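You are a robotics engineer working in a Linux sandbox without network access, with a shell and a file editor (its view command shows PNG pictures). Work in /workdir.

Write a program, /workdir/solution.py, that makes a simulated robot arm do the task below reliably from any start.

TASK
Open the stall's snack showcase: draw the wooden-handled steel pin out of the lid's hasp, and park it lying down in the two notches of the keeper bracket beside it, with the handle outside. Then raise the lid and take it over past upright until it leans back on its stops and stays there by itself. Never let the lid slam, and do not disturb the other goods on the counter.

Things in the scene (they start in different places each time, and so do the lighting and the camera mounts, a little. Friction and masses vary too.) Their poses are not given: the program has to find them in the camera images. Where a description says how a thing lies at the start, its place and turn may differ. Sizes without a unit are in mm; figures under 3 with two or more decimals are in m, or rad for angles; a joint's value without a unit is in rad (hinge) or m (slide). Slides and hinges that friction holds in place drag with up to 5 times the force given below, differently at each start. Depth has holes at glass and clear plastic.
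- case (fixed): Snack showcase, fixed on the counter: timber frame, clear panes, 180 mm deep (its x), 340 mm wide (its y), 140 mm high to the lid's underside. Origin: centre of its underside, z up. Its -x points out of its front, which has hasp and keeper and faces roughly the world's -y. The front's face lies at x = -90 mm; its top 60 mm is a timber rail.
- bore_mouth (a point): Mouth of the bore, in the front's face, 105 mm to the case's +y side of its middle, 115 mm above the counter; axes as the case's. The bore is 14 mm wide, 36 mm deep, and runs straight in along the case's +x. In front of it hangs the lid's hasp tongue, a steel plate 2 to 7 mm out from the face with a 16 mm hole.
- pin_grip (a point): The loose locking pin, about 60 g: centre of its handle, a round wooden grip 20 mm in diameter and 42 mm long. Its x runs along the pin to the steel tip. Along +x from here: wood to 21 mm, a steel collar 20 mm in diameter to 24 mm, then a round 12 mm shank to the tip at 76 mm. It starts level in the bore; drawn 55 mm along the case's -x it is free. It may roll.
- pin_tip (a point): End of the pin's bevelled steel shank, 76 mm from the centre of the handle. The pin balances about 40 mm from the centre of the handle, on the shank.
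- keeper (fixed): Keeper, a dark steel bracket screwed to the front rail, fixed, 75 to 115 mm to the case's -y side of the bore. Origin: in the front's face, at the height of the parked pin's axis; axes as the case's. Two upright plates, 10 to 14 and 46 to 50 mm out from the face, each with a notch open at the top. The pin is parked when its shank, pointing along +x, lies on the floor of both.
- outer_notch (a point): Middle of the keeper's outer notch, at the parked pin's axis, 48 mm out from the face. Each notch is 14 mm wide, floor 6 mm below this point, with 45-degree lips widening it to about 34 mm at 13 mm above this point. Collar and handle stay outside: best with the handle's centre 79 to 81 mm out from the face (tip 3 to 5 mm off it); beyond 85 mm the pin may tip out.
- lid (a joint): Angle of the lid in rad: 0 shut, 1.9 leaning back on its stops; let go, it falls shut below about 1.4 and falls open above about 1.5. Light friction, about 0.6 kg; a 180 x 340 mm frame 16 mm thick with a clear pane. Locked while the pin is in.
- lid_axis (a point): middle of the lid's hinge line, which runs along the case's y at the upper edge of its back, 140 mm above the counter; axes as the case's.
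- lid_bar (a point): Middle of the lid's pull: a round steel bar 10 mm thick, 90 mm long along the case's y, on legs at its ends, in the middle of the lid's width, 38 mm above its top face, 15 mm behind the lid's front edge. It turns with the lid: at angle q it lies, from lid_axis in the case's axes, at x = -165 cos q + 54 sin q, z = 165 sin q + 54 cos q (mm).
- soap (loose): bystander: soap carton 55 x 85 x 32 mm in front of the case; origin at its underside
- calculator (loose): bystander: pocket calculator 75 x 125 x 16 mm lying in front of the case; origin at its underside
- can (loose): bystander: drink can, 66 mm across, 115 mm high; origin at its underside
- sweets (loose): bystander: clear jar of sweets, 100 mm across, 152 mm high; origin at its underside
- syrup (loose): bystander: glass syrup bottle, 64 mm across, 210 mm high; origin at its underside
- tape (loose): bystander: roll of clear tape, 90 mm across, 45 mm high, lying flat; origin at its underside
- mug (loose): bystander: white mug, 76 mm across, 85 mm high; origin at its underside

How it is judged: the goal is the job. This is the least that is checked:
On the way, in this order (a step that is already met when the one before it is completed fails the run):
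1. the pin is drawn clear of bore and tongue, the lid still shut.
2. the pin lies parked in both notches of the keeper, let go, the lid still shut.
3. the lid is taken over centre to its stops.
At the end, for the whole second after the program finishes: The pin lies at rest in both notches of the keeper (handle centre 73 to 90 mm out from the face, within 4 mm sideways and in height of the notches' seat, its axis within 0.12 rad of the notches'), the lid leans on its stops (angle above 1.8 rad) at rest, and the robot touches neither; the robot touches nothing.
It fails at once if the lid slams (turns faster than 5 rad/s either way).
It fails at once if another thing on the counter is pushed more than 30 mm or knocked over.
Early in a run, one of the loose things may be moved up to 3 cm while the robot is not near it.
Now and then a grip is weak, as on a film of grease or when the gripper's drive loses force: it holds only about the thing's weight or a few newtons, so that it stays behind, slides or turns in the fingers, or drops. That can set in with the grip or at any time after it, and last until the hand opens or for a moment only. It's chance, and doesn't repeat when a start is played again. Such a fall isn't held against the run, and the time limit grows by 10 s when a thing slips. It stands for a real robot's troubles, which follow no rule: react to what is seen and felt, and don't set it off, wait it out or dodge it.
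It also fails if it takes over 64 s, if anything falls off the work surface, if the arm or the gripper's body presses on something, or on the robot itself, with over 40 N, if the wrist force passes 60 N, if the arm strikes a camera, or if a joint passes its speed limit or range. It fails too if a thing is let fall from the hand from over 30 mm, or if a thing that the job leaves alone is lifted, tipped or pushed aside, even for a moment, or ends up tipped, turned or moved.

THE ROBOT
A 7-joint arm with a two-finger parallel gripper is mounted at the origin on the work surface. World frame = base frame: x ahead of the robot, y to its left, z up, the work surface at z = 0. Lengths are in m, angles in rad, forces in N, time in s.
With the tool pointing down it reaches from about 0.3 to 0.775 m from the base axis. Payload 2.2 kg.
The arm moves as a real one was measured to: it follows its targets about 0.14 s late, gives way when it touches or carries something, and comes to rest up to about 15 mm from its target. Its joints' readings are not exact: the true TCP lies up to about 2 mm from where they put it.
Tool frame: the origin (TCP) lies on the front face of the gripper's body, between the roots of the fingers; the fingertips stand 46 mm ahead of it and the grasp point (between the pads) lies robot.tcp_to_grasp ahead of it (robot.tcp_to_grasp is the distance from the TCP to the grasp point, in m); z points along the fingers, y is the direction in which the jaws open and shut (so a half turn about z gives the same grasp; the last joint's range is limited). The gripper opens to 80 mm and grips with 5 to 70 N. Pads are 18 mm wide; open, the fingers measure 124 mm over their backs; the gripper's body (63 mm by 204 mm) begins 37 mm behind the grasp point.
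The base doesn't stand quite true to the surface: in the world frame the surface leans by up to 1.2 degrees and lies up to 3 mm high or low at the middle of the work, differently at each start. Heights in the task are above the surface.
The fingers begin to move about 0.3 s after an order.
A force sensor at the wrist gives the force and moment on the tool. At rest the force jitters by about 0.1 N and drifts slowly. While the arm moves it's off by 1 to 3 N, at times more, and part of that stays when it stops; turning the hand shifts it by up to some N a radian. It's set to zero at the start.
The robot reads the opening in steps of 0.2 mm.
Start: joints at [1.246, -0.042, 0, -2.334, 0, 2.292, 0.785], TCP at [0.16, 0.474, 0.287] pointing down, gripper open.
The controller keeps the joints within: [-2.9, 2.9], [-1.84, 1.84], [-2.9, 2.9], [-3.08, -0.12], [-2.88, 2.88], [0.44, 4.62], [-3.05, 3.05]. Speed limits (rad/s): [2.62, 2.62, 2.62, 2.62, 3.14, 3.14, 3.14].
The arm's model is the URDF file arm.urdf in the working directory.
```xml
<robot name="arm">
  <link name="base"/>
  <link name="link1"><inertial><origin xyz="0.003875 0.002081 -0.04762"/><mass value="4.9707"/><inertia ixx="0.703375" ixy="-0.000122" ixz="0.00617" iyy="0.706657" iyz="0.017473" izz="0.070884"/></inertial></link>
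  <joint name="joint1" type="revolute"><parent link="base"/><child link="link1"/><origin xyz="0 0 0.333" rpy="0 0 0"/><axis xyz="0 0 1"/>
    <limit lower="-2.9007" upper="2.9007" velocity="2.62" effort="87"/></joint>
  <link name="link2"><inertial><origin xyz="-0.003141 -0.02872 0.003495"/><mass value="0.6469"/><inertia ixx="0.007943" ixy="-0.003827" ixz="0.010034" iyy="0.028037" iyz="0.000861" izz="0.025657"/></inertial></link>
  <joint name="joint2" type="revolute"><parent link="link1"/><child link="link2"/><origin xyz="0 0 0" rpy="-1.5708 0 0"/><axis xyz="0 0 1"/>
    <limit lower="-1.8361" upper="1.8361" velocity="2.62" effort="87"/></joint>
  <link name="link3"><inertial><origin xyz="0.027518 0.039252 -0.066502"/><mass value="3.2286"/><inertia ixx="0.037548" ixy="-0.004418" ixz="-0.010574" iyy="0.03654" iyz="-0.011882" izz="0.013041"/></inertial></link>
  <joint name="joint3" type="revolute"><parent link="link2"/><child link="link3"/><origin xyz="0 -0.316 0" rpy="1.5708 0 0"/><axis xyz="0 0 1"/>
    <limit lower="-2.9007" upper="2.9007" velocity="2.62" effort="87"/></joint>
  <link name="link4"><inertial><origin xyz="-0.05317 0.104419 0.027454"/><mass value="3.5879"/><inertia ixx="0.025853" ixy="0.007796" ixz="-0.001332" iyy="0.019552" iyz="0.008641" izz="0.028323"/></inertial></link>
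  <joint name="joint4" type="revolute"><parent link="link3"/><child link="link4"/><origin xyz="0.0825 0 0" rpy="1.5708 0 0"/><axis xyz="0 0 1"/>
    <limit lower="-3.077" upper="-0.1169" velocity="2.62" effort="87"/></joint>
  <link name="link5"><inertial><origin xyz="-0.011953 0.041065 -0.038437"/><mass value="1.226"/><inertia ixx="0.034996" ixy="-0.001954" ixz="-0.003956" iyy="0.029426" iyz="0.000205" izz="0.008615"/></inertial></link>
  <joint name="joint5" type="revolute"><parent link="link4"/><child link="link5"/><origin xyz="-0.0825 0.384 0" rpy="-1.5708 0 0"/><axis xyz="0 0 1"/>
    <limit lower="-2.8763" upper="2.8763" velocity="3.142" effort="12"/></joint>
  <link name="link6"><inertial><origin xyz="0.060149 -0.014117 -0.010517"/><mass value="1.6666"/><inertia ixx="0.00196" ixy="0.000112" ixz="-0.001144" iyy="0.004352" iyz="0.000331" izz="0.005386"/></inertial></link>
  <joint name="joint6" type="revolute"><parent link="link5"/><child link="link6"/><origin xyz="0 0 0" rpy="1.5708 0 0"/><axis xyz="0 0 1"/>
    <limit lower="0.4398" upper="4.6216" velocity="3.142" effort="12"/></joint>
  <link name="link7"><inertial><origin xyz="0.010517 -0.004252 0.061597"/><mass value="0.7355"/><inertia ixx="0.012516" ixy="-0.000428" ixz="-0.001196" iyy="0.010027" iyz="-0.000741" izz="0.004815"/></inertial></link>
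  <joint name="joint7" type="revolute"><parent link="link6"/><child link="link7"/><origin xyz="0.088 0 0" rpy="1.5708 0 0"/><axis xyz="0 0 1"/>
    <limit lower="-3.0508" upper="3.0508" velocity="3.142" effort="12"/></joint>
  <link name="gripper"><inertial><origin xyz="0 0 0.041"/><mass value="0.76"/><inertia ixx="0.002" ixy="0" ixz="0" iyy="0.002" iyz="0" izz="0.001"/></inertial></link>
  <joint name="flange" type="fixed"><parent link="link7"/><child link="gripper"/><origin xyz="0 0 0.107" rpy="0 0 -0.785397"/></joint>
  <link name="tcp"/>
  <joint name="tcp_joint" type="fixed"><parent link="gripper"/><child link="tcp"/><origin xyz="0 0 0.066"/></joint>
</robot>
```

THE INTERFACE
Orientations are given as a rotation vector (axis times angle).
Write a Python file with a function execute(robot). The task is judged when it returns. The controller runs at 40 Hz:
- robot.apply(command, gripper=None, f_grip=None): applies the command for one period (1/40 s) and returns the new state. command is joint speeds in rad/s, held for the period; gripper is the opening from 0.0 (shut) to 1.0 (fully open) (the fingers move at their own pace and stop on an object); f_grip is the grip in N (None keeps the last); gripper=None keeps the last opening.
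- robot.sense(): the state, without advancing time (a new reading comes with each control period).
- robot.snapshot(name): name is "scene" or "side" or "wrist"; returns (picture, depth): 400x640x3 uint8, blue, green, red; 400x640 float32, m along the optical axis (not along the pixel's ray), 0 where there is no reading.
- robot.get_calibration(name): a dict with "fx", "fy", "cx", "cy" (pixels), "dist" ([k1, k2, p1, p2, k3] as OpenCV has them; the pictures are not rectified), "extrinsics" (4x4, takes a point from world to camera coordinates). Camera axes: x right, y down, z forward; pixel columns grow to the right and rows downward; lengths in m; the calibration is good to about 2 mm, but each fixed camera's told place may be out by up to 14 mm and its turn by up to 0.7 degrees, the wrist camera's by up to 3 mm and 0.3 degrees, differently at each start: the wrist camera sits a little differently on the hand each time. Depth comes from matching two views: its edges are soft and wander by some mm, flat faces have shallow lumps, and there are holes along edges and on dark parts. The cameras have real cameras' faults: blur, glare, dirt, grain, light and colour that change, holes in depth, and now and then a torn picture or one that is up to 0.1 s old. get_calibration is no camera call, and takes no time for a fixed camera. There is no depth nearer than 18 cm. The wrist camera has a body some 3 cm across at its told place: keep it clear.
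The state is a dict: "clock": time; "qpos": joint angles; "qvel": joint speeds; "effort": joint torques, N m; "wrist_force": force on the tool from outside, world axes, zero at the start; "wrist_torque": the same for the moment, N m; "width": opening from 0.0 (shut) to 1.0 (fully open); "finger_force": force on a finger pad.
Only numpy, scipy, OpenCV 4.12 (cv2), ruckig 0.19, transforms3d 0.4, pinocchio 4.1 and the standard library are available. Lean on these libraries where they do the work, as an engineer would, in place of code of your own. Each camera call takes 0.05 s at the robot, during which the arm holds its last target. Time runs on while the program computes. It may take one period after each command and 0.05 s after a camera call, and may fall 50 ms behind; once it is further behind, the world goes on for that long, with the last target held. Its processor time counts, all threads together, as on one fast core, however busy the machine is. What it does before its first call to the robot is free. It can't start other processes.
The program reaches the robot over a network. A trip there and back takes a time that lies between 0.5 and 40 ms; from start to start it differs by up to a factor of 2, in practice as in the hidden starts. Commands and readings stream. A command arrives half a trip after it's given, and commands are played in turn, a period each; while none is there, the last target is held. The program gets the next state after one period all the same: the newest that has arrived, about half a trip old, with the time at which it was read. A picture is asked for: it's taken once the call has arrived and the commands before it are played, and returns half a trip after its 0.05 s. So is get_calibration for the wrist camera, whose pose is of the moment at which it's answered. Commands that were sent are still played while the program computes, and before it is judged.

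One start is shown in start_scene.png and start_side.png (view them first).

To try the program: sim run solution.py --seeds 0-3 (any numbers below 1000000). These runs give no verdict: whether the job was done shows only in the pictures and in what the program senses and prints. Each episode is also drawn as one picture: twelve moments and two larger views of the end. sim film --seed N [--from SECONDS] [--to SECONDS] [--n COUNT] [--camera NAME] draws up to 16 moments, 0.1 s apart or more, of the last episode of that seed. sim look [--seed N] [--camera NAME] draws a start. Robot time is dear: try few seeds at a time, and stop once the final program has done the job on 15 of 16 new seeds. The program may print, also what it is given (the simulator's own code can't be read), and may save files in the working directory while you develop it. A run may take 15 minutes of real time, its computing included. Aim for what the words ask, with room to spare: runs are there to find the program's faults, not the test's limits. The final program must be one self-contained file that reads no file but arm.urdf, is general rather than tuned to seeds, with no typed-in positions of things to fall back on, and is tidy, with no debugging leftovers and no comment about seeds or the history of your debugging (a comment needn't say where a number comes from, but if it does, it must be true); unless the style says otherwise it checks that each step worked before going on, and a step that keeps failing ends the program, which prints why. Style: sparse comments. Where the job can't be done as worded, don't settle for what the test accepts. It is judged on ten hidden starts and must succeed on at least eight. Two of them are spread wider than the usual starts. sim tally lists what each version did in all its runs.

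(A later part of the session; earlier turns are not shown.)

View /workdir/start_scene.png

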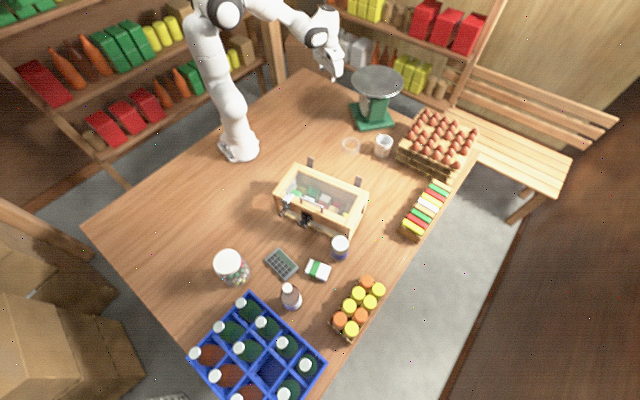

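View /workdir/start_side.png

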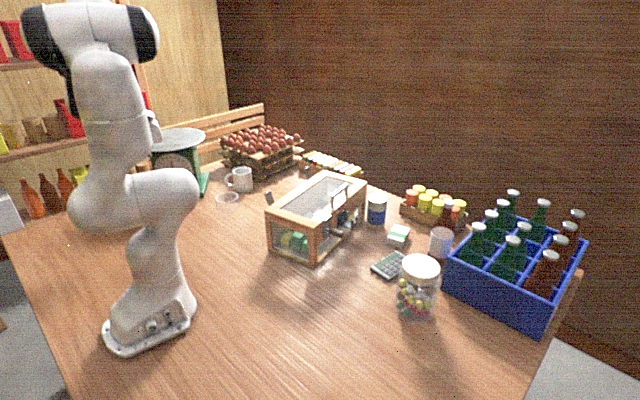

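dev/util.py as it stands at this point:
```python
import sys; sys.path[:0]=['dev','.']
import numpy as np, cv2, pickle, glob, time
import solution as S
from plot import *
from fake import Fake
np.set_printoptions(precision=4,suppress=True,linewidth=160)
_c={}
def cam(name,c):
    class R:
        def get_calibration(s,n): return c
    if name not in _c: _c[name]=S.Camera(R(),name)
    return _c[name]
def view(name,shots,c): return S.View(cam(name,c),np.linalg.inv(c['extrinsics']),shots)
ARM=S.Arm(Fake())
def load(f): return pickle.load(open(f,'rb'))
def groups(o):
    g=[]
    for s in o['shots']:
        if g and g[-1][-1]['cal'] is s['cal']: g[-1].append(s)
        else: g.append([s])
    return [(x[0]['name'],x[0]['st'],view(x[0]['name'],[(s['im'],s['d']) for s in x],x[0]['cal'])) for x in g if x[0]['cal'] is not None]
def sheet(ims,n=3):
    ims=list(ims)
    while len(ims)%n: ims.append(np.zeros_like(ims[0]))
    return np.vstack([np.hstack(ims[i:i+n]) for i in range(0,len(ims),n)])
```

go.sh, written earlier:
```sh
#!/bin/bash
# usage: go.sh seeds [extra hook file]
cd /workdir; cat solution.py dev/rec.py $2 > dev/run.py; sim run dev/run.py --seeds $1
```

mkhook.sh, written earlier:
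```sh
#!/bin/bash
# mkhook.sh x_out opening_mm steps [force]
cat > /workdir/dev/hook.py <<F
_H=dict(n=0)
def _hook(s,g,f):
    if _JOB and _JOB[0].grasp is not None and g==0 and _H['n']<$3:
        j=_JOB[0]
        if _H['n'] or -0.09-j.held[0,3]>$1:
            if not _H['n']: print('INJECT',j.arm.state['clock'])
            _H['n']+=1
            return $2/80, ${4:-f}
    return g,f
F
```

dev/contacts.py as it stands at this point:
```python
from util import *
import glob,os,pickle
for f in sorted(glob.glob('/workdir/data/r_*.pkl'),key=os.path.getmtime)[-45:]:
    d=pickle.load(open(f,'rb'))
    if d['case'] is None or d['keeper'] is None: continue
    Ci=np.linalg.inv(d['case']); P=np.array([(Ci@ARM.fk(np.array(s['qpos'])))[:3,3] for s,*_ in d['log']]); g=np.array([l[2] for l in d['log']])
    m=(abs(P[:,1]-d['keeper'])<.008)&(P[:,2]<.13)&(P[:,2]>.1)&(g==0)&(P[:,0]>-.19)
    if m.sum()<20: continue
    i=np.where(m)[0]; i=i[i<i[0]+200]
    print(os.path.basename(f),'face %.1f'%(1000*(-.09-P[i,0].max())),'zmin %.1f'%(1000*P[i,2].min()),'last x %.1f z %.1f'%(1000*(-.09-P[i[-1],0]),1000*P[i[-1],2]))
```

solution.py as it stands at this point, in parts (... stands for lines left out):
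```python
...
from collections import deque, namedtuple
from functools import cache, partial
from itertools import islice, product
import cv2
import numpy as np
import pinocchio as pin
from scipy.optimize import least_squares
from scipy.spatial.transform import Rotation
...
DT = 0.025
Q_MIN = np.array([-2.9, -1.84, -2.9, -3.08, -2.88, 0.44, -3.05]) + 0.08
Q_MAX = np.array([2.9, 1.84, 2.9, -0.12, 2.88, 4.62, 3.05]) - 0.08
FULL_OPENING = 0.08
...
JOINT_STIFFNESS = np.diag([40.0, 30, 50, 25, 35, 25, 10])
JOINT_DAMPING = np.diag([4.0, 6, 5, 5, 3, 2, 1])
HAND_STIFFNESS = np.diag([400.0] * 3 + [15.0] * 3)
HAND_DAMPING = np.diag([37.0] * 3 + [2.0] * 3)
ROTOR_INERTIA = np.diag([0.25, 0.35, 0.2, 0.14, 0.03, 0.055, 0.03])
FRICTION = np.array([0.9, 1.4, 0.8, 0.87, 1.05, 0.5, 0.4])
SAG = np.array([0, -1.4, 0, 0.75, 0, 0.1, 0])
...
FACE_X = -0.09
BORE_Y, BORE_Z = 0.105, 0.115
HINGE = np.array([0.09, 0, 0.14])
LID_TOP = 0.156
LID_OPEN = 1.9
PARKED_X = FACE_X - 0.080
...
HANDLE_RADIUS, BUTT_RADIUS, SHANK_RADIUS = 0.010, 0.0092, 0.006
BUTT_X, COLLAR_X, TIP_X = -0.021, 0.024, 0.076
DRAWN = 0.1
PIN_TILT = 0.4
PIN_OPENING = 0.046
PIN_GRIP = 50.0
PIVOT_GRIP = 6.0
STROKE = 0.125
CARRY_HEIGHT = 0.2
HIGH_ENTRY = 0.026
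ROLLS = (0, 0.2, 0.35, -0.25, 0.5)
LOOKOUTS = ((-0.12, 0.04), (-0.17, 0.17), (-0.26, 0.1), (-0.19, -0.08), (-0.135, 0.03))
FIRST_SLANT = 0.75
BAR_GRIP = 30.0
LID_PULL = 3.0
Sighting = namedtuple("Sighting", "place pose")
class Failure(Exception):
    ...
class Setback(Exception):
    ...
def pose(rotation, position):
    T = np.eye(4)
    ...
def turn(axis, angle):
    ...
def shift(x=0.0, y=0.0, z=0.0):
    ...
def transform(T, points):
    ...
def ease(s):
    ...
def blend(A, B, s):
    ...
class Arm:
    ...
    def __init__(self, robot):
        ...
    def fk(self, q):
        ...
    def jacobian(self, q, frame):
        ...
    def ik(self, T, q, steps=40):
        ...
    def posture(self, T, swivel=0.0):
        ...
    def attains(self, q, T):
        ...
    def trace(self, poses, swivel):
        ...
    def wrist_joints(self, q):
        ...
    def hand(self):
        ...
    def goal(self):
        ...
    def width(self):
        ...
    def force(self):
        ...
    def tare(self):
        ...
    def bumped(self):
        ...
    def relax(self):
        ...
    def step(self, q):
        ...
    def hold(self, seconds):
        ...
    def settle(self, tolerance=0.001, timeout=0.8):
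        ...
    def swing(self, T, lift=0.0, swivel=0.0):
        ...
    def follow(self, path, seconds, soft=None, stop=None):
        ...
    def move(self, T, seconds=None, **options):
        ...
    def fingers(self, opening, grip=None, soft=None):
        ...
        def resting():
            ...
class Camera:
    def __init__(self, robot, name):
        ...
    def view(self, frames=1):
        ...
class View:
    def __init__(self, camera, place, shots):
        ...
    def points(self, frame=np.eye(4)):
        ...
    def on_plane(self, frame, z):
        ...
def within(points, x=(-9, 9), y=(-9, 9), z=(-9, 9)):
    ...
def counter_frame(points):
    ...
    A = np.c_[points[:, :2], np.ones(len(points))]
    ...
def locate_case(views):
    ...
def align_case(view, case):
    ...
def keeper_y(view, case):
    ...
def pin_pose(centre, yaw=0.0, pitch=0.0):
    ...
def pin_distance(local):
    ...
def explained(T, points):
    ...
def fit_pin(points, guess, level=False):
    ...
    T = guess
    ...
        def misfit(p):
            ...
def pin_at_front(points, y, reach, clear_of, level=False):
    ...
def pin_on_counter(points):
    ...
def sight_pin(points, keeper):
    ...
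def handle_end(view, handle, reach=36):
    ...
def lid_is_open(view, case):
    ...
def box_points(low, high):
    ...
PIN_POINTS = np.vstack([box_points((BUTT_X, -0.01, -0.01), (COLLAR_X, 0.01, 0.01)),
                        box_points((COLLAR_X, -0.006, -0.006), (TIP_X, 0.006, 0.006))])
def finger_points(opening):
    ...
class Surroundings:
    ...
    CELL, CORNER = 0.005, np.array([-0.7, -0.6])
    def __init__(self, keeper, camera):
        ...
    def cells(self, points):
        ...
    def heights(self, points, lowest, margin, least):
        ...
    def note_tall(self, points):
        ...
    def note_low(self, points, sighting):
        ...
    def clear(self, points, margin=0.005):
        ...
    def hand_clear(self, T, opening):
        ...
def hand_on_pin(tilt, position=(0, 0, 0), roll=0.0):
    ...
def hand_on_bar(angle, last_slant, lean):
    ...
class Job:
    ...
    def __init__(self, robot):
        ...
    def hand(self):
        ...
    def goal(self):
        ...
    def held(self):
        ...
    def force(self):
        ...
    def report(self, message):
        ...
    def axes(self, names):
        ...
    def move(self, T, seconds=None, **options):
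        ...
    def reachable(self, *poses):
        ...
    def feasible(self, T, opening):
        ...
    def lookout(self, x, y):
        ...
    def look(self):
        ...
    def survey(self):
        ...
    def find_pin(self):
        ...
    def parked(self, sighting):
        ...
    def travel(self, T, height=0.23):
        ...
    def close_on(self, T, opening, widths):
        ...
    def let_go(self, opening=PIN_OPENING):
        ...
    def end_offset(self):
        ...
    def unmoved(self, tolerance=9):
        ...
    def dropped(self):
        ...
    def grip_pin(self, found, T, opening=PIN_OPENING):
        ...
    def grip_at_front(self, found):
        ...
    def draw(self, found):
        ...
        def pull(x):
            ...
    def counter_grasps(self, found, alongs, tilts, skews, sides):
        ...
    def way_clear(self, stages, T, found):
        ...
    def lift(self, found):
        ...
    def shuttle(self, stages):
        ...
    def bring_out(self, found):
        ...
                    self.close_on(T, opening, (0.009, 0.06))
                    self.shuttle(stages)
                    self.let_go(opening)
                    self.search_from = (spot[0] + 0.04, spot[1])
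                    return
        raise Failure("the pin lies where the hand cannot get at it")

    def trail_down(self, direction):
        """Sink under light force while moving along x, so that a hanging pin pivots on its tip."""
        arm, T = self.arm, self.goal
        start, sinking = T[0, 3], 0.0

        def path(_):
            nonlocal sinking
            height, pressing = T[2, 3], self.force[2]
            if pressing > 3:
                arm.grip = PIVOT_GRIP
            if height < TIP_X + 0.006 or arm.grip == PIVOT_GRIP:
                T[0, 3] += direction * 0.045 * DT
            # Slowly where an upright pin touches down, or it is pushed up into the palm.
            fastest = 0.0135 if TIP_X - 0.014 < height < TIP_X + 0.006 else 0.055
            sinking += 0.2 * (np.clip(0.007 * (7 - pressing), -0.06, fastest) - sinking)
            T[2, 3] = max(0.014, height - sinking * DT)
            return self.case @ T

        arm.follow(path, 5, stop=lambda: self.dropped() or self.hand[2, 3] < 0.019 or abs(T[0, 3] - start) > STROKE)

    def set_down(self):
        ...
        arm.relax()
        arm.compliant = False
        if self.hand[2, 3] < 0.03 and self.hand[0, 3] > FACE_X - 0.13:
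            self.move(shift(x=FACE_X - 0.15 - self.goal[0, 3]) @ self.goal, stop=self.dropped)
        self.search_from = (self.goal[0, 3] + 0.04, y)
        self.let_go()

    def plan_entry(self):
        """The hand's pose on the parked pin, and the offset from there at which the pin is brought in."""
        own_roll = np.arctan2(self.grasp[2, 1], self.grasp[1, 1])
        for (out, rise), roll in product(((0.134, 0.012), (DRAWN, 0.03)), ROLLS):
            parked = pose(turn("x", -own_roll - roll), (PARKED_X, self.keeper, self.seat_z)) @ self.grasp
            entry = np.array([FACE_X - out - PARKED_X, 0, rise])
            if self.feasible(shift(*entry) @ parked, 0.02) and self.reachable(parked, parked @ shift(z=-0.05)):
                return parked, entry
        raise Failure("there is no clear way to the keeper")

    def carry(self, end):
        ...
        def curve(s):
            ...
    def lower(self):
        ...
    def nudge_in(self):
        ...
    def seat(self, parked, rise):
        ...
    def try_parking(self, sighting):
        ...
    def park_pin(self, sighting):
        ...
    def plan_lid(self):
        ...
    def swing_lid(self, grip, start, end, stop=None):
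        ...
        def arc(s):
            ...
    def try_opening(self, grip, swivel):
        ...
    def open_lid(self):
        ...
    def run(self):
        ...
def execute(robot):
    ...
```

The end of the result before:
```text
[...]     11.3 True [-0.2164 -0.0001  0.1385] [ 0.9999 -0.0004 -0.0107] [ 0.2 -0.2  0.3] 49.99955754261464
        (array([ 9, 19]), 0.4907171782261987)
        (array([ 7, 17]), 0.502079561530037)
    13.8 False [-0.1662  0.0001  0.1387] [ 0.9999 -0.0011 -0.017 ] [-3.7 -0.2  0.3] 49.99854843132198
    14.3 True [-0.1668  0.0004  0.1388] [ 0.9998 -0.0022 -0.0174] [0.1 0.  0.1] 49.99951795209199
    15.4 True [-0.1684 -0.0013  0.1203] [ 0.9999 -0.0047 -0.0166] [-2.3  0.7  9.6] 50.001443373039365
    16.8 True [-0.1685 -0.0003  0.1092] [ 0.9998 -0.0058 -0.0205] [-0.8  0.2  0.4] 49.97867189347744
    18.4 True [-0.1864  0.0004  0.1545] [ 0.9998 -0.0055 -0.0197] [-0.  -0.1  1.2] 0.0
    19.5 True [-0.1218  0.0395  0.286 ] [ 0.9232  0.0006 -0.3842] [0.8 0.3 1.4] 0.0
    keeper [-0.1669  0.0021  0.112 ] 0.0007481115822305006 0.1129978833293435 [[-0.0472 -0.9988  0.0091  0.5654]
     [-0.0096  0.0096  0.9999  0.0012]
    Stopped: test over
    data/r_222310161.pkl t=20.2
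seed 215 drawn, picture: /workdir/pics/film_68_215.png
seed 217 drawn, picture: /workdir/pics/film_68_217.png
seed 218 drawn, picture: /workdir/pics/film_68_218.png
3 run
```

```bash
cd /workdir && cat > dev/spot.py <<'EOF'
from util import *
o=load(sys.argv[1]); G=groups(o); case=o['case']
j=S.Job.__new__(S.Job); j.arm=ARM; j.case=case; j.keeper=o['keeper']
w=[v for n,s,v in G if n=='wrist'][0]; st=[s for n,s,v in G if n=='wrist'][0]
j.around=A=S.Surroundings(j.keeper,(np.linalg.inv(ARM.fk(np.array(st['qpos'])))@w.place)[:3,3])
for n,s,v in G[:2]: A.note_tall(S.within(v.points(case),x=(-.7,S.FACE_X),y=(-.6,.35)))
A.note_low(w.points(case),None)
print(case)
im=np.dstack([A.low>0,A.tall>0,A.tall>0]).astype(np.uint8)*200
im=cv2.resize(im,None,fx=4,fy=4,interpolation=0)
def px(x,y): return (int((y+.6)/.005*4),int((x+.7)/.005*4))
cv2.rectangle(im,px(-.09,-.17),px(.09,.17),(0,255,0)); b=np.linalg.inv(case)[:3,3]; cv2.circle(im,px(*b[:2]),10,(255,255,255))
for margin in (.05,.025):
  for out,y in ((0.055, 0.21), (0.055, 0.24), (0.085, 0.18), (0.085, 0.21), (0.085, 0.15)):
    x=S.FACE_X-out; lane=S.box_points((x-S.STROKE-S.TIP_X,y-margin,0),(x+.03,y+margin,.001))
    poses=[S.hand_on_pin(S.PIN_TILT,(x-b,y,z)) for b,z in ((0,.145),(0,.08),(S.STROKE/2,.015),(S.STROKE,.015))]
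    print(margin,out,y,A.clear(lane),[(j.feasible(T,S.PIN_OPENING),A.hand_clear(T,S.PIN_OPENING),j.reachable(T)) for T in poses])
    cv2.rectangle(im,px(x-S.STROKE-S.TIP_X,y-margin),px(x+.03,y+margin),(0,0,255))
cv2.imwrite('pics/spot.png',np.hstack([im[:800],np.vstack([G[0][2].picture,w.picture])]))
EOF
OMP_NUM_THREADS=1 python3 dev/spot.py data/r_222297932.pkl
```

View /workdir/pics/spot.png

```text
[[-0.0601 -0.9982  0.0051  0.5756]
 [ 0.9982 -0.0601  0.0088 -0.0477]
 [-0.0085  0.0056  0.9999  0.0025]
 [ 0.      0.      0.      1.    ]]
0.05 0.055 0.21 False [(True, True, True), (True, True, True), (False, False, True), (False, False, True)]
0.05 0.055 0.24 False [(True, True, True), (True, True, True), (False, False, True), (False, False, True)]
0.05 0.085 0.18 False [(True, True, True), (False, False, True), (False, False, True), (False, False, True)]
0.05 0.085 0.21 False [(True, True, True), (False, False, True), (False, False, True), (False, False, True)]
0.05 0.085 0.15 False [(True, True, True), (True, True, True), (False, False, True), (False, False, True)]
0.025 0.055 0.21 False [(True, True, True), (True, True, True), (False, False, True), (False, False, True)]
0.025 0.055 0.24 False [(True, True, True), (True, True, True), (False, False, True), (False, False, True)]
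0.025 0.085 0.18 False [(True, True, True), (False, False, True), (False, False, True), (False, False, True)]
0.025 0.085 0.21 False [(True, True, True), (False, False, True), (False, False, True), (False, False, True)]
0.025 0.085 0.15 False [(True, True, True), (True, True, True), (False, False, True), (False, False, True)]
```

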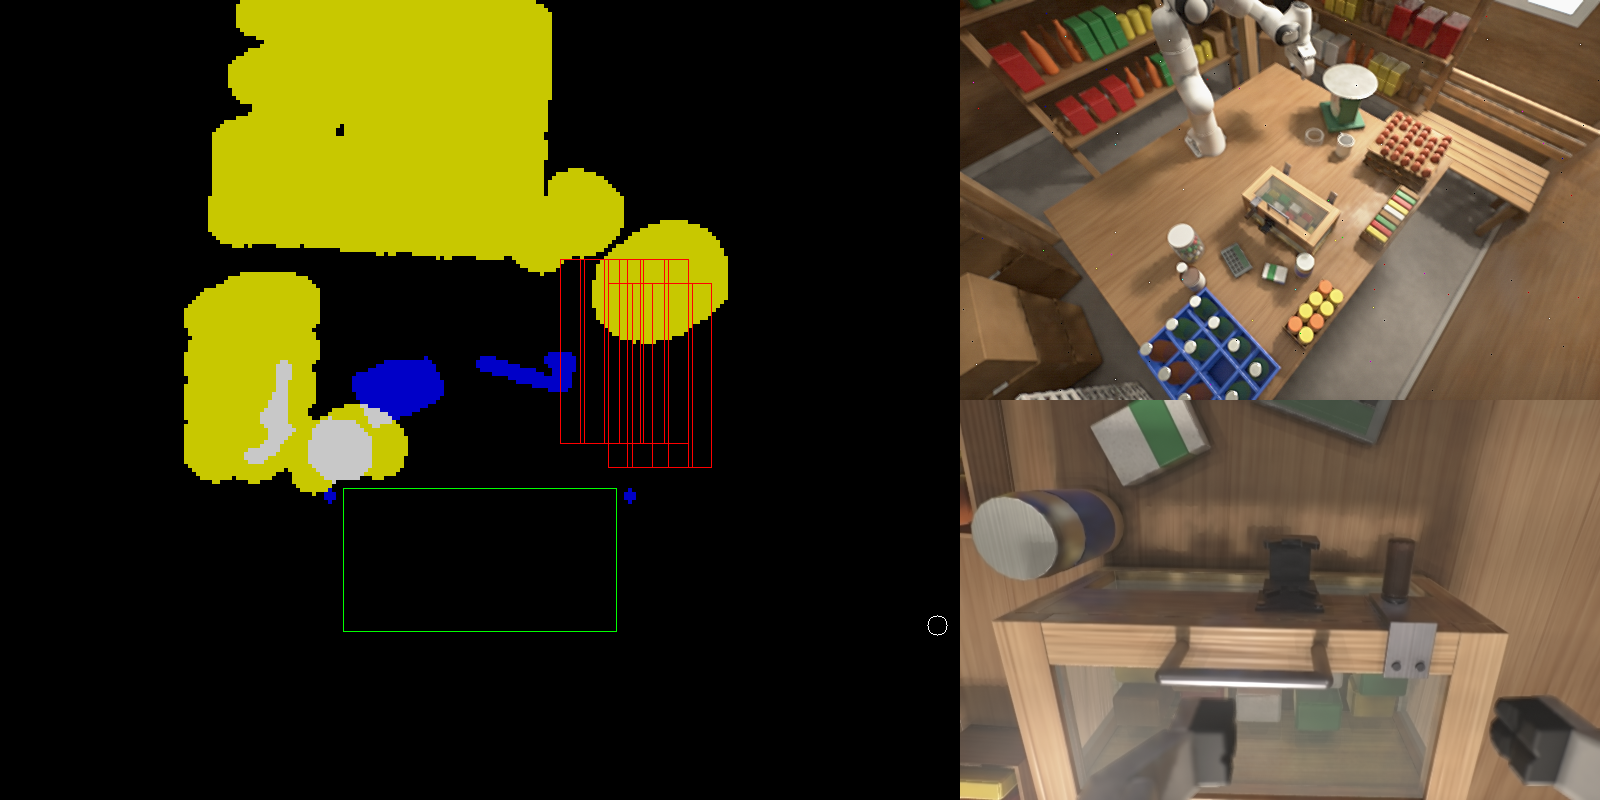

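```bash
cd /workdir && python3 - <<'EOF'
s=open('solution.py').read()
a=s.index('    def trail_down(self, direction):')
b=s.index('    def plan_entry(self):')
new='''    def plan_lane(self):
        """A frame on the counter along whose -x there is room to trail the pin down."""
        spots = list(product((0, -0.4, -0.8, -1.2, -1.55), (0.055, 0.085, 0.115), (0.21, 0.24, 0.18, 0.27, 0.15, 0.3)))
        stations = [hand_on_pin(PIN_TILT, (-back, 0, z))
                    for back, z in ((STROKE, 0.015), (STROKE / 2, 0.015), (0, 0.08), (0, 0.145), (0.06, 0.145))]
        for margin in (0.05, 0.025):
            room = np.vstack([box_points((-STROKE - TIP_X, -margin, 0), (0.03, margin, 0.001)),
                              box_points((0, 0, 0), (TIP_X, 0.001, 0.125))])
            for yaw, out, y in spots:
                lane = pin_pose((FACE_X - out, y, 0), yaw)
                if (self.around.clear(transform(lane, room))
                        and all(self.feasible(lane @ T, PIN_OPENING) for T in stations)):
                    return lane
        raise Failure("there is no clear spot to lay the pin down")

    def trail_down(self, lane, direction):
        """Sink under light force while moving along the lane, so that a hanging pin pivots on its tip."""
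        arm, T = self.arm, np.linalg.inv(lane) @ self.goal
        start, sinking = T[0, 3], 0.0

        def path(_):
            nonlocal sinking
            height, pressing = T[2, 3], self.force[2]
            if pressing > 3:
                arm.grip = PIVOT_GRIP
            if height < TIP_X + 0.006 or arm.grip == PIVOT_GRIP:
                T[0, 3] += direction * 0.045 * DT
            # Slowly where an upright pin touches down, or it is pushed up into the palm.
            fastest = 0.0135 if TIP_X - 0.014 < height < TIP_X + 0.006 else 0.055
            sinking += 0.2 * (np.clip(0.007 * (7 - pressing), -0.06, fastest) - sinking)
            T[2, 3] = max(0.014, height - sinking * DT)
            return self.case @ lane @ T

        arm.follow(path, 5, stop=lambda: self.dropped() or self.hand[2, 3] < 0.019 or abs(T[0, 3] - start) > STROKE)

    def set_down(self):
        """Lay a pin that has turned in the fingers on a clear part of the counter."""
        arm, lane = self.arm, self.plan_lane()
        for T in (hand_on_pin(PIN_TILT, (FACE_X - 0.13, self.goal[1, 3], 0.145)),
                  lane @ hand_on_pin(PIN_TILT, (-0.06, 0, 0.145)), lane @ hand_on_pin(PIN_TILT, (0, 0, 0.125))):
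            if not self.move(T, stop=self.dropped):
                return
        arm.settle(0.003, 0.3)
        arm.tare()
        arm.compliant = True
        self.trail_down(lane, -1)
        if self.hand[2, 3] > 0.03 and not self.dropped():
            self.trail_down(lane, 1)
        arm.relax()
        arm.compliant = False
        T = np.linalg.inv(lane) @ self.goal
        if T[2, 3] < 0.03 and T[0, 3] > -0.075:
            self.move(lane @ shift(x=-0.095 - T[0, 3]) @ T, stop=self.dropped)
        self.search_from = (self.goal[0, 3] + 0.04, self.goal[1, 3])
        self.let_go()

'''
s=s[:a]+new+s[b:]
open('solution.py','w').write(s)
EOF
cat > dev/lanes.py <<'EOF'
from util import *
import os
seen=set()
for f in sorted(glob.glob('/workdir/data/r_*.pkl'),key=os.path.getmtime):
    o=load(f); case=o['case']
    if case is None or o['keeper'] is None: continue
    key=tuple(np.round(case[:2,3]/.004))
    if key in seen: continue
    seen.add(key); G=groups(o)
    for dy in (0,-.05):
        j=S.Job.__new__(S.Job); j.arm=ARM; j.case=S.shift(y=dy)@case; j.keeper=o['keeper']
        w=[v for n,s,v in G if n=='wrist'][0]; st=[s for n,s,v in G if n=='wrist'][0]
        j.around=A=S.Surroundings(j.keeper,(np.linalg.inv(ARM.fk(np.array(st['qpos'])))@w.place)[:3,3])
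        for n,s,v in G[:2]: A.note_tall(S.within(v.points(j.case),x=(-.7,S.FACE_X),y=(-.6,.35)))
        A.note_low(w.points(case),None)
        t=time.time()
        try:
            L=j.plan_lane(); t=time.time()-t; res=[]
            for back,flip in ((.095,0),(.125,0),(.125,np.pi)):
                found=L@S.pin_pose((-back,0,.0115),flip,.08); ok=False
                for T,op,sk in j.counter_grasps(found,(0,.01),(.1,.3,.5),(0,-.25,.25),(0,)):
                    if any(j.way_clear([(0,0,0),(0,0,.03),(out,0,.03),(out,0,.2)],T,found) for out in (0,-.03,-.06)): ok=True; break
                res.append(ok)
            m='lane %s yaw %.2f %.3fs repick %s look %s'%(L[:2,3],np.arctan2(L[1,0],L[0,0]),t,res,j.lookout(found[0,3]+.04,found[1,3]) is not None)
        except S.Failure as e: m='NONE %.2fs'%(time.time()-t)
        print(os.path.basename(f),j.case[:2,3],'%.2f'%(np.arctan2(case[1,0],case[0,0])-np.pi/2),m)
EOF
OMP_NUM_THREADS=1 python3 dev/lanes.py; ls data | head -50
```

```text
r_219107314.pkl [ 0.5479 -0.0568] -0.29 lane [-0.145  0.21 ] yaw 0.00 0.014s repick [True, True, True] look True
r_219107314.pkl [ 0.5479 -0.1068] -0.29 lane [-0.145  0.21 ] yaw 0.00 0.009s repick [True, True, True] look True
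r_219111016.pkl [0.5718 0.0348] 0.22 lane [-0.145  0.27 ] yaw -0.40 0.016s repick [True, True, True] look True
r_219111016.pkl [ 0.5718 -0.0152] 0.22 lane [-0.145  0.3  ] yaw -0.40 0.014s repick [True, True, True] look True
r_219248808.pkl [0.583  0.1051] -0.26 lane [-0.145  0.21 ] yaw 0.00 0.010s repick [True, True, True] look True
r_219248808.pkl [0.583  0.0551] -0.26 lane [-0.145  0.21 ] yaw 0.00 0.009s repick [True, True, True] look True
r_219249754.pkl [0.6007 0.0747] -0.15 lane [-0.145  0.21 ] yaw 0.00 0.009s repick [True, True, True] look True
r_219249754.pkl [0.6007 0.0247] -0.15 lane [-0.145  0.24 ] yaw 0.00 0.011s repick [True, True, True] look True
r_219252524.pkl [ 0.5375 -0.0615] 0.02 lane [-0.145  0.21 ] yaw 0.00 0.008s repick [True, True, True] look True
r_219252524.pkl [ 0.5375 -0.1115] 0.02 lane [-0.145  0.27 ] yaw 0.00 0.010s repick [True, True, True] look True
r_219288550.pkl [0.6243 0.1051] -0.10 lane [-0.145  0.21 ] yaw 0.00 0.009s repick [True, True, True] look True
r_219288550.pkl [0.6243 0.0551] -0.10 lane [-0.145  0.21 ] yaw 0.00 0.009s repick [True, True, True] look True
r_219292474.pkl [0.6193 0.1255] -0.17 lane [-0.145  0.21 ] yaw 0.00 0.010s repick [True, True, True] look True
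r_219292474.pkl [0.6193 0.0755] -0.17 lane [-0.145  0.21 ] yaw 0.00 0.009s repick [True, True, True] look True
r_219293554.pkl [0.5506 0.0376] 0.13 lane [-0.145  0.21 ] yaw 0.00 0.009s repick [True, True, True] look True
r_219293554.pkl [ 0.5506 -0.0124] 0.13 lane [-0.145  0.18 ] yaw 0.00 0.010s repick [True, True, True] look True
r_219297998.pkl [0.6272 0.0492] 0.13 lane [-0.145  0.21 ] yaw 0.00 0.009s repick [True, True, True] look True
r_219297998.pkl [ 0.6272 -0.0008] 0.13 lane [-0.145  0.3  ] yaw -0.40 0.016s repick [True, True, True] look True
r_219872622.pkl [0.6201 0.0091] -0.25 lane [-0.145  0.21 ] yaw 0.00 0.007s repick [True, True, True] look True
r_219872622.pkl [ 0.6201 -0.0409] -0.25 lane [-0.145  0.24 ] yaw 0.00 0.009s repick [True, True, True] look True
r_220517109.pkl [0.6003 0.0394] -0.22 lane [-0.145  0.21 ] yaw 0.00 0.007s repick [True, True, True] look True
r_220517109.pkl [ 0.6003 -0.0106] -0.22 lane [-0.145  0.21 ] yaw 0.00 0.008s repick [True, True, True] look True
r_220582613.pkl [0.6105 0.1325] -0.12 lane [-0.145  0.21 ] yaw 0.00 0.007s repick [True, True, True] look True
r_220582613.pkl [0.6105 0.0825] -0.12 lane [-0.145  0.21 ] yaw 0.00 0.007s repick [True, True, True] look True
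r_221007083.pkl [0.5806 0.1366] -0.20 lane [-0.145  0.21 ] yaw 0.00 0.007s repick [True, True, True] look True
r_221007083.pkl [0.5806 0.0866] -0.20 lane [-0.145  0.21 ] yaw 0.00 0.008s repick [True, True, True] look True
r_221096020.pkl [0.5492 0.0723] 0.17 lane [-0.145  0.21 ] yaw 0.00 0.009s repick [True, True, True] look True
r_221096020.pkl [0.5492 0.0223] 0.17 lane [-0.145  0.27 ] yaw 0.00 0.008s repick [True, True, True] look True
r_221287861.pkl [0.6151 0.1813] -0.16 lane [-0.145  0.21 ] yaw 0.00 0.007s repick [True, True, True] look True
r_221287861.pkl [0.6151 0.1313] -0.16 lane [-0.145  0.21 ] yaw 0.00 0.007s repick [True, True, True] look True
r_221333476.pkl [ 0.5582 -0.0398] -0.28 lane [-0.145  0.21 ] yaw 0.00 0.010s repick [True, True, True] look True
r_221333476.pkl [ 0.5582 -0.0898] -0.28 lane [-0.145  0.21 ] yaw 0.00 0.010s repick [True, True, True] look True
r_221407516.pkl [ 0.5458 -0.0017] -0.11 lane [-0.145  0.21 ] yaw 0.00 0.007s repick [True, True, True] look True
r_221407516.pkl [ 0.5458 -0.0517] -0.11 lane [-0.145  0.21 ] yaw 0.00 0.007s repick [True, True, True] look True
r_221434978.pkl [0.6156 0.0658] -0.10 lane [-0.145  0.21 ] yaw 0.00 0.010s repick [True, True, True] look True
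r_221434978.pkl [0.6156 0.0158] -0.10 lane [-0.145  0.21 ] yaw 0.00 0.010s repick [True, True, True] look True
r_221728401.pkl [0.533  0.0516] 0.03 lane [-0.145  0.21 ] yaw 0.00 0.010s repick [True, True, True] look True
r_221728401.pkl [0.533  0.0016] 0.03 lane [-0.145  0.21 ] yaw 0.00 0.010s repick [True, True, True] look True
r_222030683.pkl [0.6134 0.0598] 0.17 lane [-0.145  0.21 ] yaw 0.00 0.009s repick [True, True, True] look True
r_222030683.pkl [0.6134 0.0098] 0.17 lane [-0.145  0.27 ] yaw -0.40 0.018s repick [True, True, True] look True
r_222164635.pkl [0.5674 0.1434] 0.03 lane [-0.145  0.21 ] yaw 0.00 0.010s repick [True, True, True] look True
r_222164635.pkl [0.5674 0.0934] 0.03 lane [-0.145  0.21 ] yaw 0.00 0.010s repick [True, True, True] look True
r_222297932.pkl [ 0.5756 -0.0477] 0.06 lane [-0.145  0.3  ] yaw -0.80 0.020s repick [True, True, True] look True
r_222297932.pkl [ 0.5756 -0.0977] 0.06 lane [-0.145  0.3  ] yaw -1.55 0.053s repick [True, True, True] look True
r_222310161.pkl [0.5654 0.0244] 0.05 lane [-0.145  0.3  ] yaw 0.00 0.016s repick [True, True, True] look True
r_222310161.pkl [ 0.5654 -0.0256] 0.05 lane [-0.145  0.3  ] yaw -0.40 0.016s repick [True, True, True] look True
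p0_1799218351036.pkl
p0_1799218351297.pkl
p0_1799218351485.pkl
p0_1799218351851.pkl
p0_1799218357257.pkl
p0_1799218357817.pkl
p1_0.540_-0.068.pkl
p1_0.575_0.023.pkl
p1_0.617_0.010.pkl
r_219107314.pkl
r_219111016.pkl
r_219248808.pkl
r_219249754.pkl
r_219252524.pkl
r_219288550.pkl
r_219292474.pkl
r_219293554.pkl
r_219297998.pkl
r_219872622.pkl
r_219925985.pkl
r_220003657.pkl
r_220052285.pkl
r_220133228.pkl
r_220212448.pkl
r_220517109.pkl
r_220582613.pkl
r_221007083.pkl
r_221096020.pkl
r_221287861.pkl
r_221333476.pkl
r_221371213.pkl
r_221407516.pkl
r_221434978.pkl
r_221460652.pkl
r_221551385.pkl
r_221728401.pkl
r_222030683.pkl
r_222162721.pkl
r_222164635.pkl
r_222296668.pkl
r_222297932.pkl
r_222310161.pkl
```

```bash
cd /workdir && python3 - <<'EOF'
s=open('solution.py').read()
old='''                if (self.around.clear(transform(lane, room))
                        and all(self.feasible(lane @ T, PIN_OPENING) for T in stations)):
                    return lane
'''
new='''                if not self.around.clear(transform(lane, room)):
                    continue
                way = [self.case @ blend(self.goal, lane @ stations[-1], s) for s in (0, 0.5, 1)]
                if all(self.feasible(lane @ T, PIN_OPENING) for T in stations) and self.arm.trace(way, 0) is not None:
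                    return lane
'''
assert old in s
open('solution.py','w').write(s.replace(old,new))
s=open('dev/lanes.py').read()
s=s.replace("        t=time.time()\n","        ARM.refs.append(ARM.posture(j.case@S.hand_on_pin(.4,(-.224,j.keeper,.125)))); t=time.time()\n",1)
open('dev/lanes.py','w').write(s)
EOF
OMP_NUM_THREADS=1 python3 dev/lanes.py | grep -v "yaw 0.00"; dev/mkhook.sh 0.11 19.9 5; dev/go.sh 217,219 dev/hook.py
```

```text
r_219111016.pkl [0.5718 0.0348] 0.22 lane [-0.145  0.27 ] yaw -0.40 0.021s repick [True, True, True] look True
r_219111016.pkl [ 0.5718 -0.0152] 0.22 lane [-0.145  0.3  ] yaw -0.40 0.019s repick [True, True, True] look True
r_219297998.pkl [ 0.6272 -0.0008] 0.13 lane [-0.145  0.3  ] yaw -0.40 0.013s repick [True, True, True] look True
r_222030683.pkl [0.6134 0.0098] 0.17 lane [-0.145  0.27 ] yaw -0.40 0.013s repick [True, True, True] look True
r_222297932.pkl [ 0.5756 -0.0477] 0.06 lane [-0.145  0.3  ] yaw -0.80 0.023s repick [True, True, True] look True
r_222297932.pkl [ 0.5756 -0.0977] 0.06 lane [-0.145  0.3  ] yaw -1.55 0.063s repick [True, True, True] look True
r_222310161.pkl [ 0.5654 -0.0256] 0.05 lane [-0.145  0.3  ] yaw -0.40 0.018s repick [True, True, True] look True
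seed 217: ran (49.63 s, 0.52 s of it while the program computed)
  peaks (forces smoothed over 0.04 s; joint_speed as a share of its limit): {'wrist_N': 6.36, 'joint_speed': 0.58}
  printed:
    INJECT 8.7417
    18.3 s: the pin moved in the fingers
    20.1 s: the pin is not parked yet, it is at the counter
    36.1 s: the pin is parked, its handle 79.2 mm out and 1.3 mm aside
    48.2 s: the lid leans on its stops
    data/r_222461688.pkl t=48.3
seed 219: ran (46.93 s, 0.47 s of it while the program computed)
  peaks (forces smoothed over 0.04 s; joint_speed as a share of its limit): {'wrist_N': 8.4, 'joint_speed': 0.55}
  printed:
    INJECT 8.8583
    18.0 s: the pin moved in the fingers
    19.7 s: the pin is not parked yet, it is at the counter
    33.5 s: the pin is parked, its handle 78.7 mm out and 1.4 mm aside
    45.5 s: the lid leans on its stops
    data/r_222461025.pkl t=45.6
seed 217 drawn, picture: /workdir/pics/film_70_217.png
seed 219 drawn, picture: /workdir/pics/film_70_219.png
2 run
```

View /workdir/pics/film_70_217.png

```bash
cd /workdir && dev/mkhook.sh 0.11 19.9 3; cat dev/hook.py dev/hook1.py > dev/hook2.py; dev/go.sh 215,220,221,222 dev/hook2.py 2>&1 | grep -v "^ *\[ *-\?[0-9.]* " | cut -c1-140 | awk '/^seed|INJECT|peaks|keeper|counter|bore|Stopped| s: /{print;next} /^ *(1[0-9]|9)\.[0-9] |array/{print}'
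```

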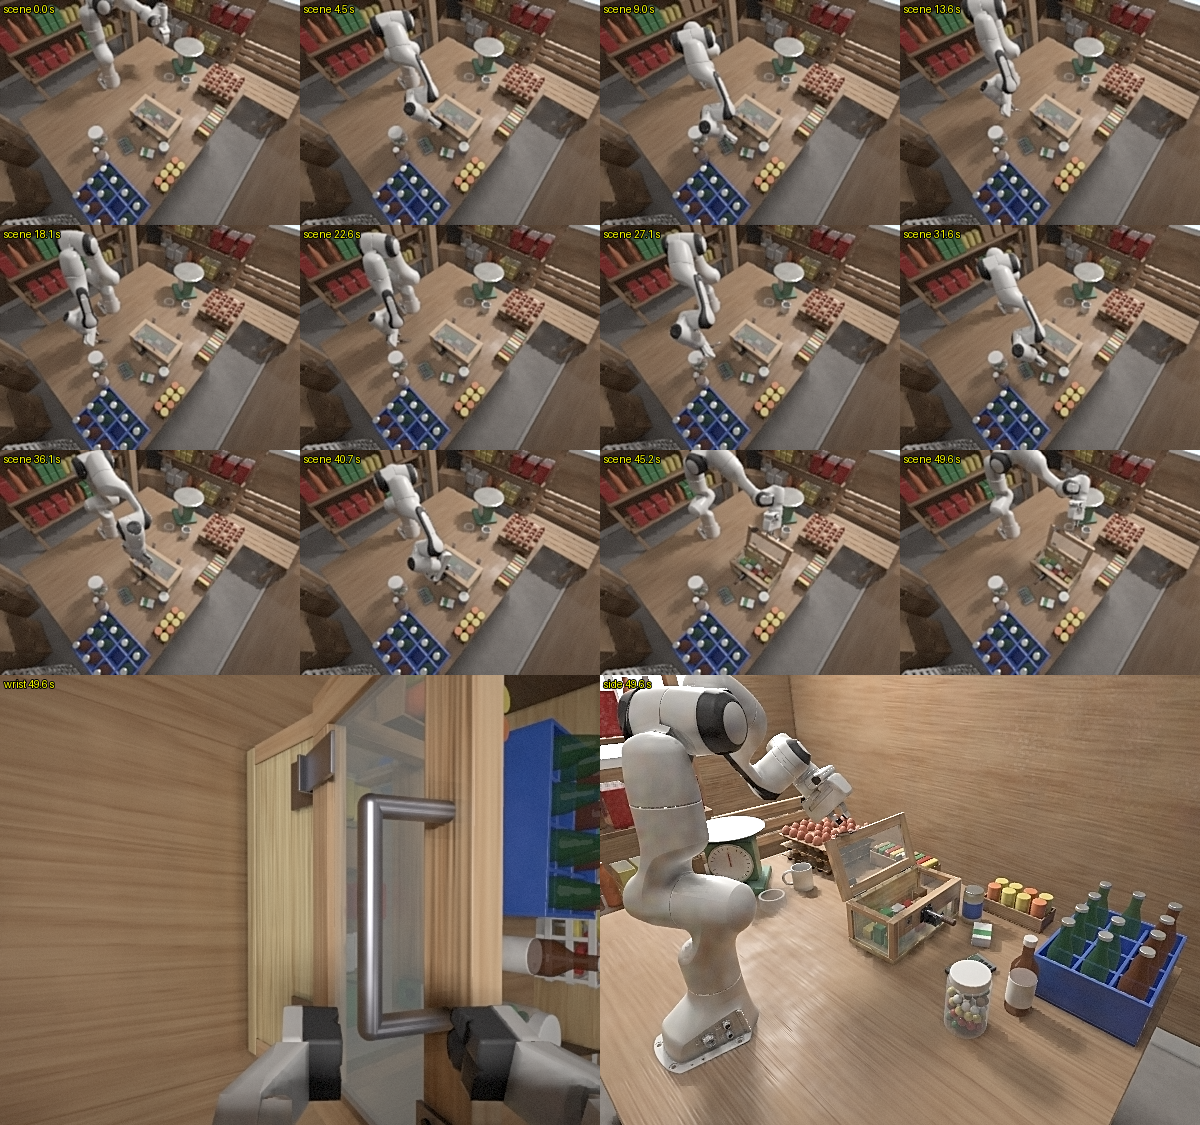

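```text
seed 215: ran (18.82 s, 0.45 s of it while the program computed)
  peaks (forces smoothed over 0.04 s; joint_speed as a share of its limit): {'wrist_N': 4.66, 'joint_speed': 0.47}
        (array([2, 2]), 0.747007981210285)
        (array([2, 2]), 0.7328665400521985)
        (array([2, 2]), 0.7490126241388303)
        (array([2, 1]), 0.7293590661227469)
    INJECT 8.8667
        (array([2, 5]), 0.6178133934908303)
    11.0 True [-0.1752 -0.0066  0.1254] [ 1.      0.0003 -0.0004] [-0.1 -0.   0.3] 49.9995119869709
        (array([2, 3]), 0.7436293512938509)
    12.1 True [-0.1752 -0.0067  0.1132] [ 1.     -0.0007 -0.0005] [-0.3  0.3  2.7] 50.00039605423808
    12.5 True [-0.1753 -0.0069  0.1135] [ 1.     -0.0007 -0.0007] [-0.5 -0.2  1.1] 49.999695494771004
    13.5 False [-0.1681 -0.0065  0.1145] [ 1.     -0.004  -0.0066] [-4.2 -0.5  0.3] 50.00002244487405
    14.0 True [-0.1685 -0.0065  0.1148] [ 1.     -0.0057 -0.0068] [-0.2  0.   0.1] 50.00008352100849
    15.7 True [-0.1889 -0.0061  0.1598] [ 1.     -0.0028 -0.0059] [-0.4 -0.5  1. ] 0.0
    16.8 True [-0.1219  0.0395  0.2856] [ 0.9232  0.0003 -0.3844] [ 0.5 -0.1  2.1] 0.0
    keeper [-0.1687 -0.006   0.1129] -0.007045282927569843 0.11356900859844968 [[-0.1678 -0.9857  0.0133  0.6134]
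    Stopped: test over
seed 220: ran (18.52 s, 0.41 s of it while the program computed)
  peaks (forces smoothed over 0.04 s; joint_speed as a share of its limit): {'wrist_N': 4.05, 'joint_speed': 0.47}
        (array([-10,   4]), 0.7566240183627984)
        (array([-11,   4]), 0.7621252835048267)
        (array([-10,   4]), 0.7648808893702677)
        (array([-11,   5]), 0.7546726303507721)
    INJECT 8.675
        (array([-10,   6]), 0.6104512571482589)
    10.8 True [-0.175   0.02    0.1259] [ 1.      0.0004 -0.0003] [ 0.1 -0.1 -0.3] 49.72573935985565
        (array([-9,  6]), 0.7722988294194592)
    11.9 True [-0.1752  0.0202  0.1133] [ 1.     -0.0012  0.0001] [-0.   0.6  2.2] 49.73537307232618
    12.3 True [-0.1752  0.0201  0.1135] [ 1.     -0.001   0.0001] [0.1 0.9 1.2] 49.73855886608362
    13.2 False [-0.1679  0.0205  0.1146] [ 1.     -0.0033 -0.0056] [-3.6  0.2 -0.3] 49.72973395138979
    13.8 True [-0.1685  0.0205  0.1148] [ 1.     -0.0055 -0.0058] [ 0.1 -0.  -0.4] 49.72475130110979
    15.5 True [-0.1886  0.021   0.1599] [ 1.     -0.0021 -0.005 ] [-0.2 -0.1  0.6] 0.0
    16.5 True [-0.1219  0.0399  0.2856] [ 0.9233  0.0006 -0.384 ] [ 0.3  0.1 -0.6] 0.0
    keeper [-0.17    0.019   0.1128] 0.019679872958334538 0.11394575490075692 [[-0.1992 -0.9799 -0.0144  0.561 ]
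    Stopped: test over
seed 221: ran (18.86 s, 0.47 s of it while the program computed)
  peaks (forces smoothed over 0.04 s; joint_speed as a share of its limit): {'wrist_N': 4.8, 'joint_speed': 0.49}
        (array([-2, -4]), 0.6948319629658299)
        (array([-2, -4]), 0.690997483418962)
        (array([-2, -4]), 0.6857937611605125)
        (array([-3, -5]), 0.6324374755516545)
    INJECT 8.9
        (array([-2, -2]), 0.5228383098216647)
    11.0 True [-0.175   0.0253  0.1253] [ 1.      0.0005 -0.0003] [ 0.2  0.1 -0. ] 49.99994784593582
        (array([-2, -2]), 0.6637317140824839)
    12.2 True [-0.1752  0.0252  0.1136] [ 1.     -0.0006 -0.0001] [-0.5  0.9  3.4] 50.000084303319454
    12.6 True [-0.1753  0.0249  0.1139] [ 1.     -0.0006 -0.0006] [-0.5  0.   1.6] 50.00055139884353
    13.5 False [-0.1677  0.0253  0.1153] [ 1.     -0.0035 -0.0067] [-4.3 -0.2  0.3] 49.99923242256045
    14.0 True [-0.1682  0.0252  0.1156] [ 1.     -0.0055 -0.007 ] [-0.1  0.   0.2] 49.999725837260485
    15.8 True [-0.1884  0.0258  0.1606] [ 1.     -0.0025 -0.006 ] [-0.  -0.1  0.8] 0.0
    16.8 True [-0.1218  0.04    0.2855] [ 0.9234  0.0007 -0.3837] [-0.   0.2  0.3] 0.0
    keeper [-0.1695  0.0257  0.1124] 0.024865886872476112 0.11340201856955803 [[-0.0683 -0.9977  0.0041  0.5266]
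    Stopped: test over
seed 222: ran (20.9 s, 0.42 s of it while the program computed)
  peaks (forces smoothed over 0.04 s; joint_speed as a share of its limit): {'wrist_N': 4.47, 'joint_speed': 0.45}
        (array([11,  2]), 0.7523722873582799)
        (array([11,  2]), 0.7496775675285221)
        (array([11,  2]), 0.7500339220365125)
        (array([13,  2]), 0.7548672874814907)
    INJECT 8.4917
        (array([10, 14]), 0.6293747022789239)
        (array([10, 14]), 0.6369697927352806)
        (array([ 9, 13]), 0.625159647636482)
    10.3 True [-0.2202 -0.0077  0.1449] [ 1.     -0.0001  0.0009] [-0.1  0.2  0.4] 49.99996089376509
    11.6 True [-0.204   0.2079  0.1443] [ 1.     -0.0001  0.001 ] [ 0.8  0.7 -0.3] 50.00019044615328
    12.4 True [-0.1465  0.21    0.1252] [ 1.     -0.0003 -0.0006] [ 0.3 -0.   0. ] 50.00009975396097
    17.7 True [-0.2617  0.2103  0.0645] [ 1.     -0.0046  0.0002] [-0.1 -0.   1.2] 0.0
    17.7 s: the pin moved in the fingers
    18.9 True [-0.2037  0.2098  0.2852] [ 0.9238  0.0019 -0.3828] [-0.1 -0.4  2.6] 0.0
    counter [-0.2446  0.2124  0.0109] -0.006972429513476578 0.11377994738391015 [[-0.1724 -0.985   0.0124  0.5688]
    Stopped: test over
seed 215 drawn, picture: /workdir/pics/film_74_215.png
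seed 220 drawn, picture: /workdir/pics/film_74_220.png
seed 221 drawn, picture: /workdir/pics/film_74_221.png
seed 222 drawn, picture: /workdir/pics/film_74_222.png
```

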